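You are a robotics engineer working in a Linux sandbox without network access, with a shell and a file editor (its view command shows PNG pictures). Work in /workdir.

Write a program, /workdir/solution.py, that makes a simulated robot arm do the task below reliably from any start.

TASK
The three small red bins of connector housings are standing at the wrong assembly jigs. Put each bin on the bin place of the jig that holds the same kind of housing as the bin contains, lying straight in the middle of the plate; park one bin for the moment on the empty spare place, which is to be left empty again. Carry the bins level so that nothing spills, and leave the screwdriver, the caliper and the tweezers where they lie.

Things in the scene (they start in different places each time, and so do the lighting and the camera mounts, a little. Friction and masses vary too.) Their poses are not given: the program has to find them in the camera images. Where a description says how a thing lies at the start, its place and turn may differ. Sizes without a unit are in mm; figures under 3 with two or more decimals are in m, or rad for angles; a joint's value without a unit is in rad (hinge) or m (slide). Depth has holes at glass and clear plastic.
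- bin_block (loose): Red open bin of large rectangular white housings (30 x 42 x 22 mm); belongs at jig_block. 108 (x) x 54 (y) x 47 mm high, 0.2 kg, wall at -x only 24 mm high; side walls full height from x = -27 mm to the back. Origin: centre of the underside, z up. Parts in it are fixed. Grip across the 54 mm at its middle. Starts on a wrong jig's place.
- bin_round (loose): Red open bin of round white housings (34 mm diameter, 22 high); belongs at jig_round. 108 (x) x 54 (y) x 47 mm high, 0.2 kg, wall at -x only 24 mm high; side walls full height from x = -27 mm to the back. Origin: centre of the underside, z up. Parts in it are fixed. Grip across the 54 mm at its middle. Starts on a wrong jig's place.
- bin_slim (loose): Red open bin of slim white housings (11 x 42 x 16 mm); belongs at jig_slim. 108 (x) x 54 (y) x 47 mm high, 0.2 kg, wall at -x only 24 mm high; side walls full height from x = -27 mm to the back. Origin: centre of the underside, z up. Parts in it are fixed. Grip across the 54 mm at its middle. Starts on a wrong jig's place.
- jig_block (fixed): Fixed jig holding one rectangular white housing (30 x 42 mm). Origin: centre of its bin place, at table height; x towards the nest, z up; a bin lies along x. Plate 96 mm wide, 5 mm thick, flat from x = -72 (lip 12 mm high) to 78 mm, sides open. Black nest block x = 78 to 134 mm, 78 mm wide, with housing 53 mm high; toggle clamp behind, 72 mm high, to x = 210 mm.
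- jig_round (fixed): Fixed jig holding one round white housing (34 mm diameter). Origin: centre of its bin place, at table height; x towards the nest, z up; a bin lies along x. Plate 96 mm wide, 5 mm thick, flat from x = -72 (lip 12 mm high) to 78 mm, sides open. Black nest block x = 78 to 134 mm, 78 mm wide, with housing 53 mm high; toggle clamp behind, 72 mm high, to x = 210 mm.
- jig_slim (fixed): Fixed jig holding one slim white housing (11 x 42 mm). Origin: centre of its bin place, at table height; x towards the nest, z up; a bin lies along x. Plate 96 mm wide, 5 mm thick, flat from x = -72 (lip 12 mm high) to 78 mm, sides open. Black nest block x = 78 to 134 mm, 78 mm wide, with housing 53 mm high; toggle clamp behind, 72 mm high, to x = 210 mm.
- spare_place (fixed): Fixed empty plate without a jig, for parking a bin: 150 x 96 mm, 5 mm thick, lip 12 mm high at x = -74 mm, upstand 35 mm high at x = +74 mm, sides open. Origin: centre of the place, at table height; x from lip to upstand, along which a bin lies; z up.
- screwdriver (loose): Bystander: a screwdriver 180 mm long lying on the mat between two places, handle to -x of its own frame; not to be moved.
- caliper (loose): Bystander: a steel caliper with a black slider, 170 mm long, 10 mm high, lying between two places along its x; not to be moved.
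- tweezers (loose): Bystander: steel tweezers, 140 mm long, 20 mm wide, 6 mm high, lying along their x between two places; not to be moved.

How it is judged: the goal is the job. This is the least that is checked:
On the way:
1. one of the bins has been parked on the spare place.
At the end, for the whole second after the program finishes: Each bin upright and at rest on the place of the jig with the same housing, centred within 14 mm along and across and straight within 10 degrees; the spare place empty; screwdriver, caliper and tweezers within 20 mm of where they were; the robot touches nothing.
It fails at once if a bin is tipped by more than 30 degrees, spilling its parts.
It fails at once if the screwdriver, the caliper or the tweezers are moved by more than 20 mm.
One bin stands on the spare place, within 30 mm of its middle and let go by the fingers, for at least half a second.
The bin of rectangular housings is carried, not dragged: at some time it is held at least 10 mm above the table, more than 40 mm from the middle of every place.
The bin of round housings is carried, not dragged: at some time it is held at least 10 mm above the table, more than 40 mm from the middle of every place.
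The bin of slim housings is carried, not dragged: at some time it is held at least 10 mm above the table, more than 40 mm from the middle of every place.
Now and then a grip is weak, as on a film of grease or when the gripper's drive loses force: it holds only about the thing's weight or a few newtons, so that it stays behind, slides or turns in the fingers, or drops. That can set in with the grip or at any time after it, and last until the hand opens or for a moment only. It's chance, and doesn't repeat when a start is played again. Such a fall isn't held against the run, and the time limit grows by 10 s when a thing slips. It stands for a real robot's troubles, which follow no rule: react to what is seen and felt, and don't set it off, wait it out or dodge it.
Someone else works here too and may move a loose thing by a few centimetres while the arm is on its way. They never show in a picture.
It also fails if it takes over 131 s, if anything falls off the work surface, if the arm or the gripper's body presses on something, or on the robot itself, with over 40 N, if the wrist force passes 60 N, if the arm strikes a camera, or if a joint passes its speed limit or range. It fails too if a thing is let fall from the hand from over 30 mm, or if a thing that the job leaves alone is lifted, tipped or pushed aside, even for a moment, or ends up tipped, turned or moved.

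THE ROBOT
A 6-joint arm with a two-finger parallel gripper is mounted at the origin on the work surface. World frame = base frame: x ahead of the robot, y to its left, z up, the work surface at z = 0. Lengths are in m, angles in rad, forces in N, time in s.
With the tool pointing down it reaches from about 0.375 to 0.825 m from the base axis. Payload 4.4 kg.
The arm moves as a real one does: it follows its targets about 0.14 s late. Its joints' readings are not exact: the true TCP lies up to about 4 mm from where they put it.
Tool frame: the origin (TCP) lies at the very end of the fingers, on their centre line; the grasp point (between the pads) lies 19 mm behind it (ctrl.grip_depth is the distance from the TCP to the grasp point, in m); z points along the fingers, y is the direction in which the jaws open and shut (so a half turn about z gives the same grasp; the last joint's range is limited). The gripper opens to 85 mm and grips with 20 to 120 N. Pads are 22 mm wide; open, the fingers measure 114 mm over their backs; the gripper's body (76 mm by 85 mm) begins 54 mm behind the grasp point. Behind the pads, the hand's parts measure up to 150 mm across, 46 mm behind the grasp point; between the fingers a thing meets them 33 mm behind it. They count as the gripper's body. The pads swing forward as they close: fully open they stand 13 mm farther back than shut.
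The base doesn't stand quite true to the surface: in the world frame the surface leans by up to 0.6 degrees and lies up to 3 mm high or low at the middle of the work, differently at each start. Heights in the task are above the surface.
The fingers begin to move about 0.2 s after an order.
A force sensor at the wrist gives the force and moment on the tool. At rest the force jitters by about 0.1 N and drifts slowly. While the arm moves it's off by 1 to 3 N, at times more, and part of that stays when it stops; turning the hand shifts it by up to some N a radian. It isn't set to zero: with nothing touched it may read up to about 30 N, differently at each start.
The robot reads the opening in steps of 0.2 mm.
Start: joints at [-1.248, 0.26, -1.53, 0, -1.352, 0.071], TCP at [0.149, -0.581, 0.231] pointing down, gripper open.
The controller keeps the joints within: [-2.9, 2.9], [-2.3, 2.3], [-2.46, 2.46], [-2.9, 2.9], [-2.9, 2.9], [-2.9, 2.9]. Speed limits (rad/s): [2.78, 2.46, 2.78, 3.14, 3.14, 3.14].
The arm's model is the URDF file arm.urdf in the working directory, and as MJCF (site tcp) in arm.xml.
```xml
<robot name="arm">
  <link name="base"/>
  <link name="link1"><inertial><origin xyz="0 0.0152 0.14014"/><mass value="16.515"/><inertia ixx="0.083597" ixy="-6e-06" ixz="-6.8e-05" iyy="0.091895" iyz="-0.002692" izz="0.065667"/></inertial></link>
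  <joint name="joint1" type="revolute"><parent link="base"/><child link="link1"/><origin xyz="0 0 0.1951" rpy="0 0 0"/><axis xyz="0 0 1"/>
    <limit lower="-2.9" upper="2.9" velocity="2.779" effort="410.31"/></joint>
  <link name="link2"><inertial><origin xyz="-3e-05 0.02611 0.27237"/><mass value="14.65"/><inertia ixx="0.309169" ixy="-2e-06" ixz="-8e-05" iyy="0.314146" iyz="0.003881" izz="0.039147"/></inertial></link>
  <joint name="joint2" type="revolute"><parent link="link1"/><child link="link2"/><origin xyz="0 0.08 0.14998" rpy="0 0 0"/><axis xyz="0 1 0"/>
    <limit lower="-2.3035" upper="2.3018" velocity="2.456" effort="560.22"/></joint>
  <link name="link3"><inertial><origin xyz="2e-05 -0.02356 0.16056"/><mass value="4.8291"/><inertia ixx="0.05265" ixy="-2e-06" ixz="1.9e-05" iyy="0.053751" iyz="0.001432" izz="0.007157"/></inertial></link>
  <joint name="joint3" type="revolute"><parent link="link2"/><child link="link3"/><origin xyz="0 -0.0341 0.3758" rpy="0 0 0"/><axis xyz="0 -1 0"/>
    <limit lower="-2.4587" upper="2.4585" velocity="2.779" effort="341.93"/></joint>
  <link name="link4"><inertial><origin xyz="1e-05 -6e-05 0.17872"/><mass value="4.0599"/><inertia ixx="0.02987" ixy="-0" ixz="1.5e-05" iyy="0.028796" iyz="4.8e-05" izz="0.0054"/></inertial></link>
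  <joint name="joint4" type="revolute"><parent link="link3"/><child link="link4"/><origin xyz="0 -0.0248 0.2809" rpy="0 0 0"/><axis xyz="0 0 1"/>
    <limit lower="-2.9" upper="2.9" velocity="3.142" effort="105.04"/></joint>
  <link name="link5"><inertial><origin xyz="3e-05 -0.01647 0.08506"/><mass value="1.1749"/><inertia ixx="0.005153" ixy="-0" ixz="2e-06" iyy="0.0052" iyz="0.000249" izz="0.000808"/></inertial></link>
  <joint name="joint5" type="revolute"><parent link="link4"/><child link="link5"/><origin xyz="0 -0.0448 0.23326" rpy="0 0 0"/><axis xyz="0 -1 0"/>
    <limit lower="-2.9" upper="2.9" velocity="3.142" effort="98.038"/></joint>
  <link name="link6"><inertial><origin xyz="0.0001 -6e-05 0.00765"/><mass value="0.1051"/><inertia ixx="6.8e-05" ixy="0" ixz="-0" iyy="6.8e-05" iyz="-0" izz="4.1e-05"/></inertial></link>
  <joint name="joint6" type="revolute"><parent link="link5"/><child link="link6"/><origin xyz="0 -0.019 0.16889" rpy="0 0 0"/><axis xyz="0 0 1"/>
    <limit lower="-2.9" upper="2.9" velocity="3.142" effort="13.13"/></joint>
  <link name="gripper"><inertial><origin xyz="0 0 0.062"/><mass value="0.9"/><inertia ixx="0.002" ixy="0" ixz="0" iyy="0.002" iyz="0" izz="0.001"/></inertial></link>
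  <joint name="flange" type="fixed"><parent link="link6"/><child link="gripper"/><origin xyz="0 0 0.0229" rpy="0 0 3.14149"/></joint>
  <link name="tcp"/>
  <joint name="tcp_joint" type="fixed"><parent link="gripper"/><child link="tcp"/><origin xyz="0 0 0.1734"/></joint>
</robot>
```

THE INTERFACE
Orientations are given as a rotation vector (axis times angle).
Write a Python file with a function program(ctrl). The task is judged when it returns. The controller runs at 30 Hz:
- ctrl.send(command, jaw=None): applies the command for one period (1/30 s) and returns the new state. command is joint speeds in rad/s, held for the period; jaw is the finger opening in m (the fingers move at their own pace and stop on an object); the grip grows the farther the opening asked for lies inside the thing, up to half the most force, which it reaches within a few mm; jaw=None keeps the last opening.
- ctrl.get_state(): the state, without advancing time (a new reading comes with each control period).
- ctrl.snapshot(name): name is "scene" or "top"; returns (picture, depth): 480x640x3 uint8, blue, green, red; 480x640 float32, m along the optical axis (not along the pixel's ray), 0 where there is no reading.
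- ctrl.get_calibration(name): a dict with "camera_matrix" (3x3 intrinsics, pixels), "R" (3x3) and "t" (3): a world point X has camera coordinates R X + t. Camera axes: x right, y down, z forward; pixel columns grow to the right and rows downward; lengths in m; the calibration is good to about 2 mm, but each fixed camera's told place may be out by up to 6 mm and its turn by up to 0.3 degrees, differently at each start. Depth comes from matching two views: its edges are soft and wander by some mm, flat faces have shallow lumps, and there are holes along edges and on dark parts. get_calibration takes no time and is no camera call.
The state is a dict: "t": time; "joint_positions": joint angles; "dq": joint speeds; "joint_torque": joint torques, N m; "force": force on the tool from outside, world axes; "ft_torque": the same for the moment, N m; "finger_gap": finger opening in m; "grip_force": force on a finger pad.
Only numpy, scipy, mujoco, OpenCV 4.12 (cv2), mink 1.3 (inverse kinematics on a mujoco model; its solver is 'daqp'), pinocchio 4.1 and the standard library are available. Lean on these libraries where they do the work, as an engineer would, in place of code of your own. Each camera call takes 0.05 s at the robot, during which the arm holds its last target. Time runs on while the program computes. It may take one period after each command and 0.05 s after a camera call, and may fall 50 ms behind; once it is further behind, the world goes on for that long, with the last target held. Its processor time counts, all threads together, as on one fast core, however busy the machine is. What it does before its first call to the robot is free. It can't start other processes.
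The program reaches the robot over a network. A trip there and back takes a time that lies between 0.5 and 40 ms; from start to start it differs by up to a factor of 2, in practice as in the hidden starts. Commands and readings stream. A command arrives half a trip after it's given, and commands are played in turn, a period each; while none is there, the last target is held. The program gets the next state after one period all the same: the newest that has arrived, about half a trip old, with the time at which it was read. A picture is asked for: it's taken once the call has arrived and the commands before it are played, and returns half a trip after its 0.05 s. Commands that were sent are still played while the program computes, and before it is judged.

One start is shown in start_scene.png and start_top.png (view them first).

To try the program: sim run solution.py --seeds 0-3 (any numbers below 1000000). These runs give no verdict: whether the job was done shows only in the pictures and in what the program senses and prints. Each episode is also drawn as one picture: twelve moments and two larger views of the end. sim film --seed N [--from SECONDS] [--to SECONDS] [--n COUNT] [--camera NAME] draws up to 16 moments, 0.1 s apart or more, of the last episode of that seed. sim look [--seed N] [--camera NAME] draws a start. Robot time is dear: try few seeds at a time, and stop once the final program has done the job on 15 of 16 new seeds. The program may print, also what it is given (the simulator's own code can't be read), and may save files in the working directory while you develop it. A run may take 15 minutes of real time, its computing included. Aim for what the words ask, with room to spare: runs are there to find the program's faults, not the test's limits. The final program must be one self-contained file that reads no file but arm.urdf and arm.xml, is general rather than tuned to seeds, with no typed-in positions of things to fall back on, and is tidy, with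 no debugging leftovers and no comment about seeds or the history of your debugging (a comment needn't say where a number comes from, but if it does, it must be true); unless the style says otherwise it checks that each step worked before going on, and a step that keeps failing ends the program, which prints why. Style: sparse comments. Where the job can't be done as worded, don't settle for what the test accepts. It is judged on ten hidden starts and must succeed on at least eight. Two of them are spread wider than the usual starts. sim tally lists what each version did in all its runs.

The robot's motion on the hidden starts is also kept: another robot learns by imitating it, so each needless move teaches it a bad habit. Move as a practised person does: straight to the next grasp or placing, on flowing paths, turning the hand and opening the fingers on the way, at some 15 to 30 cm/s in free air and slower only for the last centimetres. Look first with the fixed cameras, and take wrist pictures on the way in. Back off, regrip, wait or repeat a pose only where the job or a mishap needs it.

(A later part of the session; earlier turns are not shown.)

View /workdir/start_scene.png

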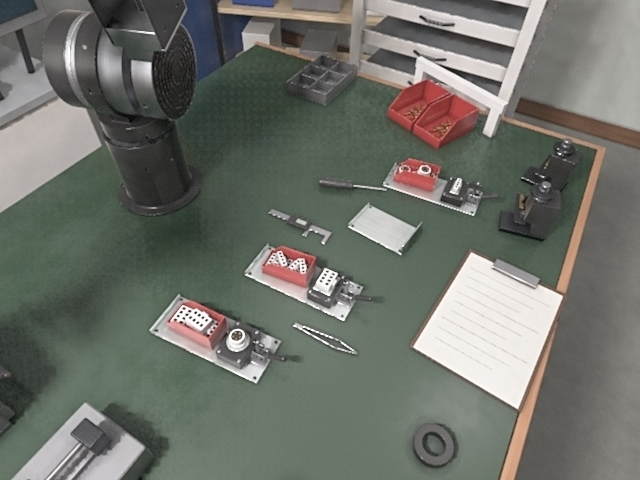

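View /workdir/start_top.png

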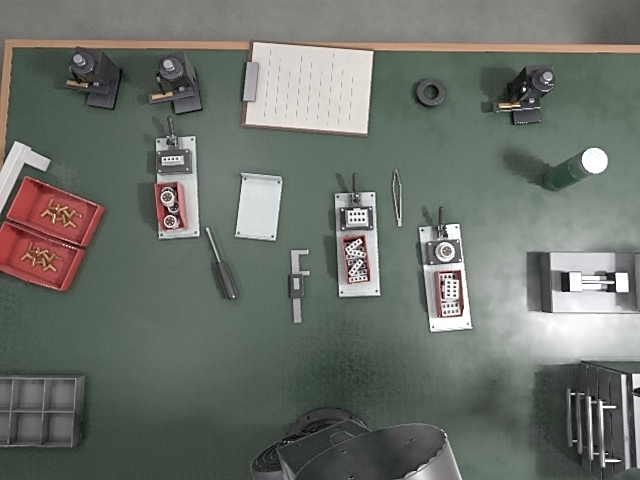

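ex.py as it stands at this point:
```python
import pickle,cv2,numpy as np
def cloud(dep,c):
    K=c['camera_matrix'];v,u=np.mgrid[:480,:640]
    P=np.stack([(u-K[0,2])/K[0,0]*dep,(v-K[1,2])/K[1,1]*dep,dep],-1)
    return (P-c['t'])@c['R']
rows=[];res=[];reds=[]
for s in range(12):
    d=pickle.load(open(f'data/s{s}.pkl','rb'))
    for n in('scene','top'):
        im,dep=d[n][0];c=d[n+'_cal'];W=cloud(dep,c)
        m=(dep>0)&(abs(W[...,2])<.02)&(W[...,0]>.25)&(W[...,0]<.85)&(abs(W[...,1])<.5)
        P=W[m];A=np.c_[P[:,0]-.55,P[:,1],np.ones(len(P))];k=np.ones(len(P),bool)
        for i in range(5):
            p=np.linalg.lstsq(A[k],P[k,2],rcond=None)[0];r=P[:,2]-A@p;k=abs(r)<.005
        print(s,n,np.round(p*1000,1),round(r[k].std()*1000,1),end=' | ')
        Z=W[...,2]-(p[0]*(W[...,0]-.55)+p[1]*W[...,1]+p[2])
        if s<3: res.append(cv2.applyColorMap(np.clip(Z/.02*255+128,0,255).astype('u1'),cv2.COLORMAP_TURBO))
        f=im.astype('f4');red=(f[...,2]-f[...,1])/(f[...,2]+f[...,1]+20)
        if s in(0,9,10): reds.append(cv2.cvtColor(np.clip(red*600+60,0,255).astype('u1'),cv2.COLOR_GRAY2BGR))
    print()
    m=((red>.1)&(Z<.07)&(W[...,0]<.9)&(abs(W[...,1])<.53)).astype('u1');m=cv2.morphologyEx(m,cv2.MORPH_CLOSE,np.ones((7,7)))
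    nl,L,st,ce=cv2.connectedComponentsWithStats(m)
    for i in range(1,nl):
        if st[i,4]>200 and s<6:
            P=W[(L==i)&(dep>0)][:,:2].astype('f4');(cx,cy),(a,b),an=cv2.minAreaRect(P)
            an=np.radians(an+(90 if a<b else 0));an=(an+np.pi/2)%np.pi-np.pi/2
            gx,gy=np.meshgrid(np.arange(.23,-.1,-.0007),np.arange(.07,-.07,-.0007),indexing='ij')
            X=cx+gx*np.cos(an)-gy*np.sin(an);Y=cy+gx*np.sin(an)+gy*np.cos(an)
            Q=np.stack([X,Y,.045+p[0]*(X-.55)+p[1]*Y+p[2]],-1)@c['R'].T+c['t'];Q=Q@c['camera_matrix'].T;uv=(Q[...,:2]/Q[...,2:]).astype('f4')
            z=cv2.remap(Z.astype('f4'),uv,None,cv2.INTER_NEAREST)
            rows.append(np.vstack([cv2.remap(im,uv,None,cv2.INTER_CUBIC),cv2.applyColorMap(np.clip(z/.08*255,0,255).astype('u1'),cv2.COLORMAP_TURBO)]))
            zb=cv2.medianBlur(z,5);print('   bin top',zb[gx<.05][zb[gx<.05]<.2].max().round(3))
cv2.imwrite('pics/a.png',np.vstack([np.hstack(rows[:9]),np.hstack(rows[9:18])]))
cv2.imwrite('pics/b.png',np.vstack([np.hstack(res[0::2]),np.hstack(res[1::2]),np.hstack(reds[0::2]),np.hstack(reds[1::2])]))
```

```bash
cd /workdir; cat > p1.py <<'E'
"""Sort three bins of connector housings onto their jigs, using the spare place as a buffer.

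Poses are (x, y, z, yaw, pitch, roll) in the table frame, whose z = 0 is the work surface.
"""
import itertools

import cv2
import mink
import mujoco
import numpy as np
from scipy.spatial.transform import Rotation

cv2.setNumThreads(1)

DT = 1 / 30
X, Y, Z, YAW, PITCH, ROLL = range(6)
KINDS = ("block", "round", "slim")
REACH = (0.30, 0.90)
PLATE_TOP = 0.005
PILE_TOP = 0.060


def box(x0, x1, half_width, z0, z1):
    return np.array(list(itertools.product((x0, x1), (-half_width, half_width), (z0, z1))))


BIN = [np.vstack([box(-0.054, 0.054, 0.027, 0, 0.024), box(-0.027, 0.054, 0.027, 0, 0.047)])]
JIG = [box(-0.076, 0.166, 0.048, 0, PLATE_TOP), box(-0.076, -0.072, 0.048, 0, 0.012)]
SPARE = [box(-0.075, 0.075, 0.048, 0, PLATE_TOP), box(-0.076, -0.072, 0.048, 0, 0.012),
         box(0.072, 0.076, 0.048, 0, 0.035)]


class Failure(Exception):
    pass


def wrap(angle, period=2 * np.pi):
    return (angle + period / 2) % period - period / 2


def make_pose(x=0.0, y=0.0, z=0.0, yaw=0.0, pitch=0.0, roll=0.0):
    return np.array([x, y, z, yaw, pitch, roll], float)


def rotation(pose):
    return Rotation.from_euler("ZYX", pose[YAW:]).as_matrix()


def to_table(pose, points):
    return points @ rotation(pose).T + pose[:3]


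def to_local(pose, points):
    return (points - pose[:3]) @ rotation(pose)


def compose(a, b):
    angles = Rotation.from_matrix(rotation(a) @ rotation(b)).as_euler("ZYX")
    return np.r_[to_table(a, b[:3]), angles]


def invert(pose):
    return np.r_[to_local(pose, np.zeros(3)), Rotation.from_matrix(rotation(pose).T).as_euler("ZYX")]


def relative(a, b):
    return compose(invert(a), b)


def distance(a, b):
    return float(np.hypot(a[X] - b[X], a[Y] - b[Y]))


def grid(x0, x1, y0, y1, z, step):
    x, y = np.meshgrid(np.arange(x0, x1 + step / 2, step), np.arange(y0, y1 + step / 2, step), indexing="ij")
    return np.stack([x, y, np.full_like(x, z)], -1)


def sample(image, pixels):
    maps = pixels.astype(np.float32).reshape(-1, pixels.shape[-2], 2)
    values = cv2.remap(image, maps, None, cv2.INTER_LINEAR, borderMode=cv2.BORDER_REPLICATE)
    return values.reshape(pixels.shape[:-1])


# ---------------------------------------------------------------- vision

class Camera:
    def __init__(self, calibration):
        self.K, self.R, self.t = (np.array(calibration[key], float) for key in ("camera_matrix", "R", "t"))

    @property
    def centre(self):
        return -self.R.T @ self.t

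    def project(self, points):
        p = (points @ self.R.T + self.t) @ self.K.T
        return p[..., :2] / p[..., 2:]

    def rays(self, pixels):
        flat = (pixels - self.K[:2, 2]) / np.diag(self.K)[:2]
        return flat @ self.R[:2] + self.R[2]

    def at_height(self, pixels, z):
        rays = self.rays(pixels)
        return self.centre + rays * ((z - self.centre[Z]) / rays[..., 2:])

    def move(self, pose):
        """Move the camera so that what it saw at p is now seen at to_table(pose, p)."""
        self.R = self.R @ rotation(pose).T
        self.t = self.t - self.R @ pose[:3]


class View:
    def __init__(self, camera, picture, depth):
        self.camera, self.depth = camera, cv2.medianBlur(depth, 3)
        _, green, red = (channel.astype(np.float32) for channel in cv2.split(picture))
        self.grey = green
        self.red = (red - green) / (red + green + 20)
        self.feature = {"bin": np.sqrt(np.clip(red - green - 8, 0, None) + 4) / 6, "plate": np.log(red + 30)}

    def points(self, pixels):
        """Table-frame points seen at the pixels; NaN where there is no depth."""
        u, v = np.moveaxis(np.clip(np.rint(pixels), 0, (639, 479)).astype(int), -1, 0)
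        depth = np.where(self.depth[v, u] > 0, self.depth[v, u], np.nan)
        return self.camera.centre + self.camera.rays(pixels) * depth[..., None]

    def cloud(self, step):
        return self.points(np.stack(np.meshgrid(np.arange(0, 640, step), np.arange(0, 480, step)), -1))

    def pixels(self, pose, local):
        return self.camera.project(to_table(pose, local))

    def heights(self, pose, local):
        return np.nan_to_num(self.points(self.pixels(pose, local))[..., Z])

    def sees(self, points):
        pixels = self.camera.project(points)
        inside = np.all((pixels > 4) & (pixels < (635, 475)), axis=-1)
        return inside & (self.points(pixels)[..., Z] < points[..., Z] + 0.035)


def in_reach(points):
    radius = np.hypot(points[..., X], points[..., Y])
    return (radius > REACH[0]) & (radius < REACH[1]) & (points[..., X] > 0)


def level(view):
    """Refer the view's camera to the work surface; returns the surface's (dz/dx, dz/dy, z0)."""
    points = view.cloud(4)
    points = points[in_reach(points) & (np.abs(points[..., Z]) < 0.03)]
    design = np.c_[points[:, :2], np.ones(len(points))]
    keep = np.ones(len(points), bool)
    for band in (0.010, 0.006, 0.005, 0.004, 0.004):
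        plane = np.linalg.lstsq(design[keep], points[keep, Z], rcond=None)[0]
        keep = np.abs(points[:, Z] - design @ plane) < band
    view.camera.move(invert(make_pose(z=plane[2], pitch=-plane[0], roll=plane[1])))
    return plane


def outline(view, shape, pose, spacing):
    """Points on the silhouette of a union of convex parts, in its own frame, and their image normals."""
    hulls = []
    for part in shape:
        pixels = view.pixels(pose, part)
        order = cv2.convexHull(pixels.astype(np.float32), returnPoints=False).ravel()
        along = np.roll(pixels[order], -1, 0) - pixels[order]
        length = np.linalg.norm(along, axis=1)
        hulls.append((part[order], pixels[order], along[:, ::-1] * (1, -1) / length[:, None], length))
    points, normals = [], []
    for hull in hulls:
        corners, _, outward, length = hull
        count = np.rint(length / spacing).astype(int)
        edge = np.repeat(np.arange(len(corners)), count)
        share = np.concatenate([(np.arange(n) + 0.5) / max(n, 1) for n in count])[:, None]
        local = corners[edge] * (1 - share) + np.roll(corners, -1, 0)[edge] * share
        probe = view.pixels(pose, local) + 0.1 * outward[edge]
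        keep = np.ones(len(local), bool)
        for other in hulls:
            if other is not hull:
                keep &= ((probe[:, None] - other[1]) * other[2]).sum(-1).max(1) > 0
        points.append(local[keep])
        normals.append(outward[edge][keep])
    return np.vstack(points), np.vstack(normals)


def search(view, feature, shape, poses, radius, stride=1, allowed=None):
    """Slide the outline of each pose over the picture, up to radius pixels; returns the best pose."""
    anchor = view.pixels(poses[0], shape[0].mean(0))
    half = radius + 75
    patch = cv2.getRectSubPix(view.feature[feature], (2 * half + 1, 2 * half + 1), tuple(anchor))
    patch = cv2.GaussianBlur(patch, (0, 0), 1.0 + 0.4 * stride)
    gx, gy = (cv2.Sobel(patch, cv2.CV_32F, *order, scale=-1 / 8) for order in ((1, 0), (0, 1)))
    norm = cv2.magnitude(gx, gy) + 0.04
    gx, gy = gx / norm, gy / norm
    steps = np.arange(-radius, radius + 1, stride)
    shifts = np.stack(np.meshgrid(steps, steps), -1)
    centres = view.camera.at_height(anchor + shifts, to_table(poses[0], shape[0].mean(0))[Z])
    moves = centres - to_table(poses[0], shape[0].mean(0))
    mask = 1 if allowed is None else allowed(centres)
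    best = (-np.inf, None)
    for pose in poses:
        local, normals = outline(view, shape, pose, 3 + stride)
        corners = np.clip(np.rint(view.pixels(pose, local) - anchor).astype(int) + 75, 0, 150)
        score = np.zeros(shifts.shape[:2], np.float32)
        for (u, v), (nx, ny) in zip(corners.tolist(), normals.tolist()):
            window = np.s_[v:v + 2 * radius + 1:stride, u:u + 2 * radius + 1:stride]
            score += nx * gx[window] + ny * gy[window]
        score = score * mask / len(local)
        peak = np.unravel_index(score.argmax(), score.shape)
        if score[peak] > best[0]:
            best = (score[peak], pose + np.r_[moves[peak], 0, 0, 0])
    return best[1]


def edge_offsets(view, feature, pixels, normals, span):
    """Distance in pixels along each normal to the falling edge of the feature, and whether there is one."""
    steps = np.arange(-span - 1, span + 1.01, 0.5)
    profile = sample(view.feature[feature], pixels[:, None] + steps[:, None] * normals[:, None])
    fall = profile[:, :-2] - profile[:, 2:]
    peak = 1 + (fall * np.exp(-0.5 * (steps[1:-1] / span) ** 2))[:, 1:-1].argmax(1)
    before, at, after = (fall[np.arange(len(peak)), peak + k] for k in (-1, 0, 1))
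    shift = np.clip(0.5 * (after - before) / np.maximum(2 * at - before - after, 1e-6), -1, 1)
    return steps[peak + 1] + 0.5 * shift, at > 0.05


def refine(views, feature, shape, pose, leeway):
    """Fit the outline to the pictures' edges; leeway is how far each coordinate may plausibly be off.

    Returns the pose, the share of the outline that lies on an edge, and the pose's standard deviations.
    """
    start, pose, leeway = pose, pose.copy(), np.asarray(leeway)
    free = np.flatnonzero(leeway)
    for span, scale in ((4, 3.0), (3, 2.0), (2, 1.2), (2, 1.0), (2, 1.0)):
        rows, errors, total, matched = [np.eye(len(free))], [(start - pose)[free] / leeway[free]], 0, 0
        for view in views:
            local, normals = outline(view, shape, pose, 2)
            pixels = view.pixels(pose, local)
            offset, found = edge_offsets(view, feature, pixels, normals, span)
            found &= view.sees(to_table(pose, local))
            weight = found / (1 + (offset / scale) ** 2) * 0.7
            slopes = [((view.pixels(pose + 1e-3 * leeway * np.eye(6)[k], local) - pixels) * normals).sum(1) * 1e3
                      for k in free]
            rows.append(np.transpose(slopes) * weight[:, None])
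            errors.append(offset * weight)
            total += len(local)
            matched += np.sum(found & (np.abs(offset) < 1))
        design = np.vstack(rows)
        covariance = np.linalg.inv(design.T @ design)
        pose[free] += covariance @ design.T @ np.concatenate(errors) * leeway[free]
    spread = np.zeros(6)
    spread[free] = np.sqrt(np.diag(covariance)) * leeway[free]
    return pose, matched / total, spread


FLAT = (0.02, 0.02, 0, 0.2, 0, 0)


def turned(pose, degrees, pivot=0.0):
    """Copies of a pose, turned about the point `pivot` on its x axis."""
    return [compose(compose(pose, make_pose(pivot, yaw=np.radians(d))), make_pose(-pivot)) for d in degrees]


def red_blobs(view):
    """Rough poses of the bin-sized red things within reach."""
    mask = cv2.morphologyEx((view.red > 0.07).astype(np.uint8), cv2.MORPH_CLOSE, np.ones((3, 3), np.uint8))
    poses = []
    for contour in cv2.findContours(mask, cv2.RETR_EXTERNAL, cv2.CHAIN_APPROX_SIMPLE)[0]:
        corners = view.camera.at_height(contour[:, 0].astype(float), 0.03)[:, :2]
        centre, (a, b), angle = cv2.minAreaRect(corners.astype(np.float32))
        pose = make_pose(*centre, PLATE_TOP, wrap(np.radians(angle + 90 * (a < b)), np.pi))
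        if 0.07 < max(a, b) < 0.15 and 0.035 < min(a, b) < 0.095 and in_reach(pose):
            poses.append(pose)
    return poses


def face_higher_end(view, pose, reach, half_width, z):
    """The pose or its half turn, whichever has the higher things at x = reach."""
    options = turned(pose, (0, 180))
    patch = grid(reach - 0.004, reach + 0.004, -half_width, half_width, z, 0.002)
    return max(options, key=lambda option: view.heights(option, patch).mean())


def find_jig(view, bin_pose):
    guess = face_higher_end(view, bin_pose * (1, 1, 0, 1, 1, 1), 0.106, 0.03, 0.035)
    pose = search(view, "plate", JIG, turned(guess, range(-18, 19, 3), JIG[0][:, X].mean()), 18)
    return refine([view], "plate", JIG, pose, FLAT)[:2]


def find_spare(view, jigs):
    def allowed(points):
        mask = in_reach(points)
        for jig in jigs:
            local = to_local(jig, points)
            mask &= (np.abs(local[..., Y]) > 0.07) | (np.abs(local[..., X] - 0.045) > 0.16)
        return mask

    middle = make_pose(np.mean(REACH))
    pose = search(view, "plate", SPARE[:1], turned(middle, range(-90, 90, 6)), 255, 3, allowed)
    pose = search(view, "plate", SPARE, turned(face_higher_end(view, pose, 0.074, 0.04, 0.03), range(-6, 7, 3)), 6)
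    return refine([view], "plate", SPARE, pose, FLAT)[:2]
E
cat > t1.py <<'E'
from p1 import *
import pickle,time
def draw(im,view,shape,pose,k=3):
    l,n=outline(view,shape,pose,2)
    for p in view.pixels(pose,l): cv2.circle(im,tuple(np.rint((p+.5)*k-.5).astype(int).tolist()),1,(255,255,0),-1)
np.set_printoptions(precision=1,suppress=True,linewidth=200)
S=np.array([1000,1000,1000,57.3,57.3,57.3])
if __name__=='__main__':
  out=[];L=[]
  for s in range(12):
    d=pickle.load(open(f'data/s{s}.pkl','rb'));t=time.process_time()
    top,sc=[View(Camera(d[n+'_cal']),*d[n][0]) for n in('top','scene')]
    level(top);level(sc)
    bins=[refine([top],'bin',BIN,search(top,'bin',BIN,turned(face_higher_end(top,p,.047,.022,.04),(-6,0,6)),6),FLAT) for p in red_blobs(top)]
    jigs=[find_jig(top,b[0]) for b in bins];sp=find_spare(top,[j[0] for j in jigs])
    print(s,len(bins),'t',round(time.process_time()-t,2))
    ims=[cv2.resize(d[n][0][0],None,fx=3,fy=3,interpolation=cv2.INTER_CUBIC) for n in('top','scene')]
    for (f,sh,o) in [('bin',BIN,b) for b in bins]+[('plate',JIG,j) for j in jigs]+[('plate',SPARE,sp)]:
        q=refine([sc],f,sh,search(sc,f,sh,[o[0]],10),FLAT)
        print('  ',f,(o[0]*S)[[0,1,3]],round(o[1],2),'scene',((q[0]-o[0])*S)[[0,1,3]],round(q[1],2))
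        draw(ims[0],top,sh,o[0]);draw(ims[1],sc,sh,q[0])
    for j in jigs:
        l,n=outline(top,JIG,j[0],2);o,f=edge_offsets(top,'plate',top.pixels(j[0],l),n,3)
        L.append([np.median(o[m&f]) for m in (l[:,0]>.165,l[:,0]<-.071,abs(l[:,1])>.0479)])
    if s in(0,9): out.append(np.vstack([ims[0][330:1000,350:1600],ims[1][330:1440,450:1700]]))
  cv2.imwrite('pics/a.png',np.hstack(out));print(np.nanmean(L,0)*10)
E
python3 t1.py
```

View /workdir/pics/a.png

```text
0 3 t 0.33
   bin [455.6 407.7  -0.2] 0.84 scene [-7.7 -3.  -0.1] 0.93
   bin [536.9 254.9  -6.4] 0.75 scene [-4.9 -4.8 -0.4] 0.85
   bin [ 630.7 -333.6   -9.4] 0.75 scene [-9.7  1.4 -0.1] 0.81
   plate [458.1 409.6   3.7] 0.82 scene [-4.9 -0.8 -0.4] 0.73
   plate [527.7 246.1  -8.5] 0.87 scene [-2.6 -2.2  0.3] 0.67
   plate [ 628.  -334.5   -8.7] 0.88 scene [-8.  -1.7 -0. ] 0.76
   plate [516.2   4.4  -5.7] 1.0 scene [-7.3 -1.6  0.2] 0.78
1 3 t 0.21
   bin [430.3   8.9   3.2] 0.49 scene [ 2.6 -8.7  1. ] 0.79
   bin [ 432.8 -224.9   -4.2] 0.78 scene [ 2.6 -6.4 -1.2] 0.92
   bin [562.8 437.2  12.5] 0.85 scene [  3.9 -10.3   2.2] 0.58
   plate [429.6  -2.3   0.8] 0.88 scene [ 8.7 -5.1  0. ] 0.67
   plate [ 439.  -220.6   -1.4] 0.85 scene [ 3.8 -5.9 -0.2] 0.78
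   plate [561.1 438.7   7.8] 0.83 scene [ 9.3 -3.9  0. ] 0.64
   plate [ 565.4 -414.7   -0.7] 0.91 scene [ 4.7 -7.2 -0. ] 0.64
2 3 t 0.21
   bin [459.5 192.4   4. ] 0.79 scene [-2.2  7.1  0.4] 0.79
   bin [ 568.1 -438.2    2.1] 0.69 scene [-1.7  4.2 -0.3] 0.9
   bin [ 569.5 -205.7    0.5] 0.57 scene [-1.8  6.   0.2] 0.74
   plate [460.4 186.9   1.5] 0.86 scene [-1.6  8.8  0. ] 0.68
   plate [ 572.5 -436.     0.3] 0.83 scene [-0.6  3.8  0.1] 0.66
   plate [ 567.1 -201.    -5.7] 0.89 scene [3.  4.4 0.1] 0.77
   plate [429.3 336.2   7.8] 0.96 scene [-3.4  9.3  0.3] 0.86
3 3 t 0.28
   bin [ 505.8 -217.7   -1.3] 0.87 scene [-2.5  1.7  1.6] 0.79
   bin [ 577.1 -405.6    0.2] 0.92 scene [1.  2.9 0. ] 0.83
   bin [575.  331.3 -10.6] 0.9 scene [-5.8  0.7  1. ] 0.88
   plate [ 509.5 -220.    -5.9] 0.88 scene [2.2 1.1 0.4] 0.73
   plate [ 572.5 -398.1   -0.7] 0.7 scene [2.5 1.5 0.3] 0.64
   plate [572.5 322.3  -7.6] 0.84 scene [-1.1  0.8  0.6] 0.67
   plate [638.3  84.   -2.5] 0.97 scene [-1.   1.8  0.3] 0.79
4 3 t 0.28
   bin [ 406.8 -167.1  171.6] 0.27 scene [-9.   6.7  2.7] 0.58
   bin [478.7  79.5 -11.8] 0.28 scene [-10.1   8.    2.1] 0.86
   bin [ 505.5 -373.6   -1.3] 0.46 scene [-9.9  8.7  0.1] 0.83
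   plate [ 408.  -161.6   -7.7] 0.88 scene [-5.   4.9  0.1] 0.82
   plate [478.8  77.9  -7. ] 0.88 scene [-8.1  6.3 -0.2] 0.69
   plate [ 499.3 -377.5   -6. ] 0.87 scene [-6.4  5.4 -0. ] 0.72
   plate [411.3 277.6   2.3] 0.98 scene [-9.4  6.4  0.2] 0.82
5 4 t 0.21
   bin [ 432.4 -118.3   -4.7] 0.5 scene [-0.3  7.8  1.2] 0.73
   bin [492.1 188.    2. ] 0.68 scene [-0.   6.1  0.4] 0.75
   bin [541.6 352.   -3.6] 0.78 scene [-0.2  4.1  0. ] 0.74
   bin [792.1 192.   40.5] 0.07 scene [ 26.9 -23.3   2.8] 0.02
   plate [ 434.8 -124.6   -4.5] 0.88 scene [-2.1  6.8 -0.4] 0.71
   plate [490.8 178.7   5.7] 0.88 scene [-1.   7.9 -0.4] 0.65
   plate [539.  358.9  -3.8] 0.82 scene [ 0.9  7.4 -0.3] 0.66
   plate [828.3 247.   26.8] 0.11 scene [ 23.9 -22.7   0.2] 0.05
   plate [ 414.1 -407.8    1. ] 0.98 scene [-4.6  5.4 -0.3] 0.97
6 3 t 0.17
   bin [376.5 199.4 -10.3] 0.82 scene [-0.8 -5.2 -0.3] 0.95
   bin [ 474.8 -231.9  -10. ] 0.7 scene [ 1.  -1.6  0.2] 0.77
   bin [524.3 442.5   0.2] 0.94 scene [-2.6 -5.7 -0.7] 0.79
   plate [375.1 206.8  -8.1] 0.86 scene [-0.  -3.   0.3] 0.7
   plate [ 479.6 -238.2   -3.9] 0.88 scene [ 5.3 -2.3  0.3] 0.72
   plate [517.7 451.1  -4.7] 0.82 scene [ 0.8 -3.3  0.2] 0.73
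   plate [ 552.    18.6 -174.3] 0.98 scene [-7.9 -2.9  0.4] 0.63
7 3 t 0.3
   bin [530.7 -32.8  -1.7] 0.56 scene [ 4.4  1.2 -0.6] 0.78
   bin [ 533.8 -282.2    6.5] 0.76 scene [2.4 1.8 1.1] 0.88
   bin [561.   92.7  -7.7] 0.52 scene [ 3.8 -1.7  1.8] 0.82
   plate [539.4 -38.3  -2. ] 0.88 scene [ 6.8  0.7 -0.1] 0.85
   plate [ 539.1 -280.     6.2] 0.87 scene [6.1 1.1 0.1] 0.8
   plate [554.8  93.4  -2.7] 0.88 scene [7.1 0.1 0.1] 0.66
   plate [ 535.3  251.4 -175. ] 0.93 scene [-1.7 -1.5  0.4] 0.73
8 3 t 0.29
   bin [ 382.1 -405.8   -8.3] 0.83 scene [ 7.7 -0.7  0.5] 0.8
   bin [ 431.7 -138.6 -177.2] 0.84 scene [ 6.2 -0.2  2.2] 0.58
   bin [457.9 132.2 174.9] 0.68 scene [ 8.1 -2.6  0.1] 0.56
   plate [ 384.  -402.5   -4.1] 0.72 scene [11.8 -0.8 -0.2] 0.95
   plate [ 435.2 -135.7    4.8] 0.76 scene [ 8.8 -1.   0.1] 0.81
   plate [457.5 129.3  -2.3] 0.88 scene [ 9.8 -2.2  0.5] 0.78
   plate [387.9 397.6  -1.5] 0.97 scene [ 7.6 -2.4  0.4] 0.84
9 3 t 0.27
   bin [ 422.3 -136.7    8.4] 0.32 scene [1.1 4.6 1. ] 0.78
   bin [457.8 423.9  -5. ] 0.63 scene [ 1.7  2.7 -0.7] 0.92
   bin [497.3  25.2  -3.5] 0.37 scene [ 2.6  8.5 -0.6] 0.89
   plate [ 429.6 -143.1    5.7] 0.86 scene [7.6 5.4 0.1] 0.71
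   plate [460.5 414.8  -3.1] 0.68 scene [ 5.3  5.7 -0.3] 0.7
   plate [500.8  26.7  -6.1] 0.88 scene [ 2.9  5.5 -0. ] 0.66
   plate [ 612.6 -373.7 -172.8] 0.92 scene [-2.4  3.4  0.1] 0.74
10 3 t 0.27
   bin [ 439.8  154.8 -170.1] 0.54 scene [-8.   3.2  3.1] 0.54
   bin [505.8 374.3   0.7] 0.77 scene [-10.9  -0.7   0.9] 0.89
   bin [ 506.2 -363.3   -3.1] 0.52 scene [-12.2   5.7  -0.3] 0.74
   plate [447.  152.    7.1] 0.88 scene [-10.3   3.    0. ] 0.67
   plate [503.  371.1   4.7] 0.86 scene [-9.5  2.9 -0. ] 0.67
   plate [ 497.  -370.6   -7.6] 0.86 scene [-10.1   3.    0.1] 0.77
   plate [468.7 -37.9   4.7] 1.0 scene [-21.1   1.8   0.2] 0.67
11 3 t 0.24
   bin [496.4  72.4  -1.6] 0.47 scene [-3.9 -1.5  3.2] 0.84
   bin [560.  262.5 171.6] 0.61 scene [-4.  -1.4  0.4] 0.51
   bin [ 602.2 -147.5   -9.9] 0.57 scene [-3.   0.9 -1.1] 0.83
   plate [493.7  71.5   0.2] 0.88 scene [ 2.4 -0.   0.3] 0.6
   plate [548.8 261.3  -6.2] 0.88 scene [2.9 0.1 0.1] 0.61
   plate [ 605.5 -151.9   -7.9] 0.88 scene [ 1.3 -1.3 -0.1] 0.69
   plate [ 492.  -283.7 -174.9] 0.95 scene [-9.1 -3.1 -0.1] 0.71
[20.5 -0.  -0.3]
```

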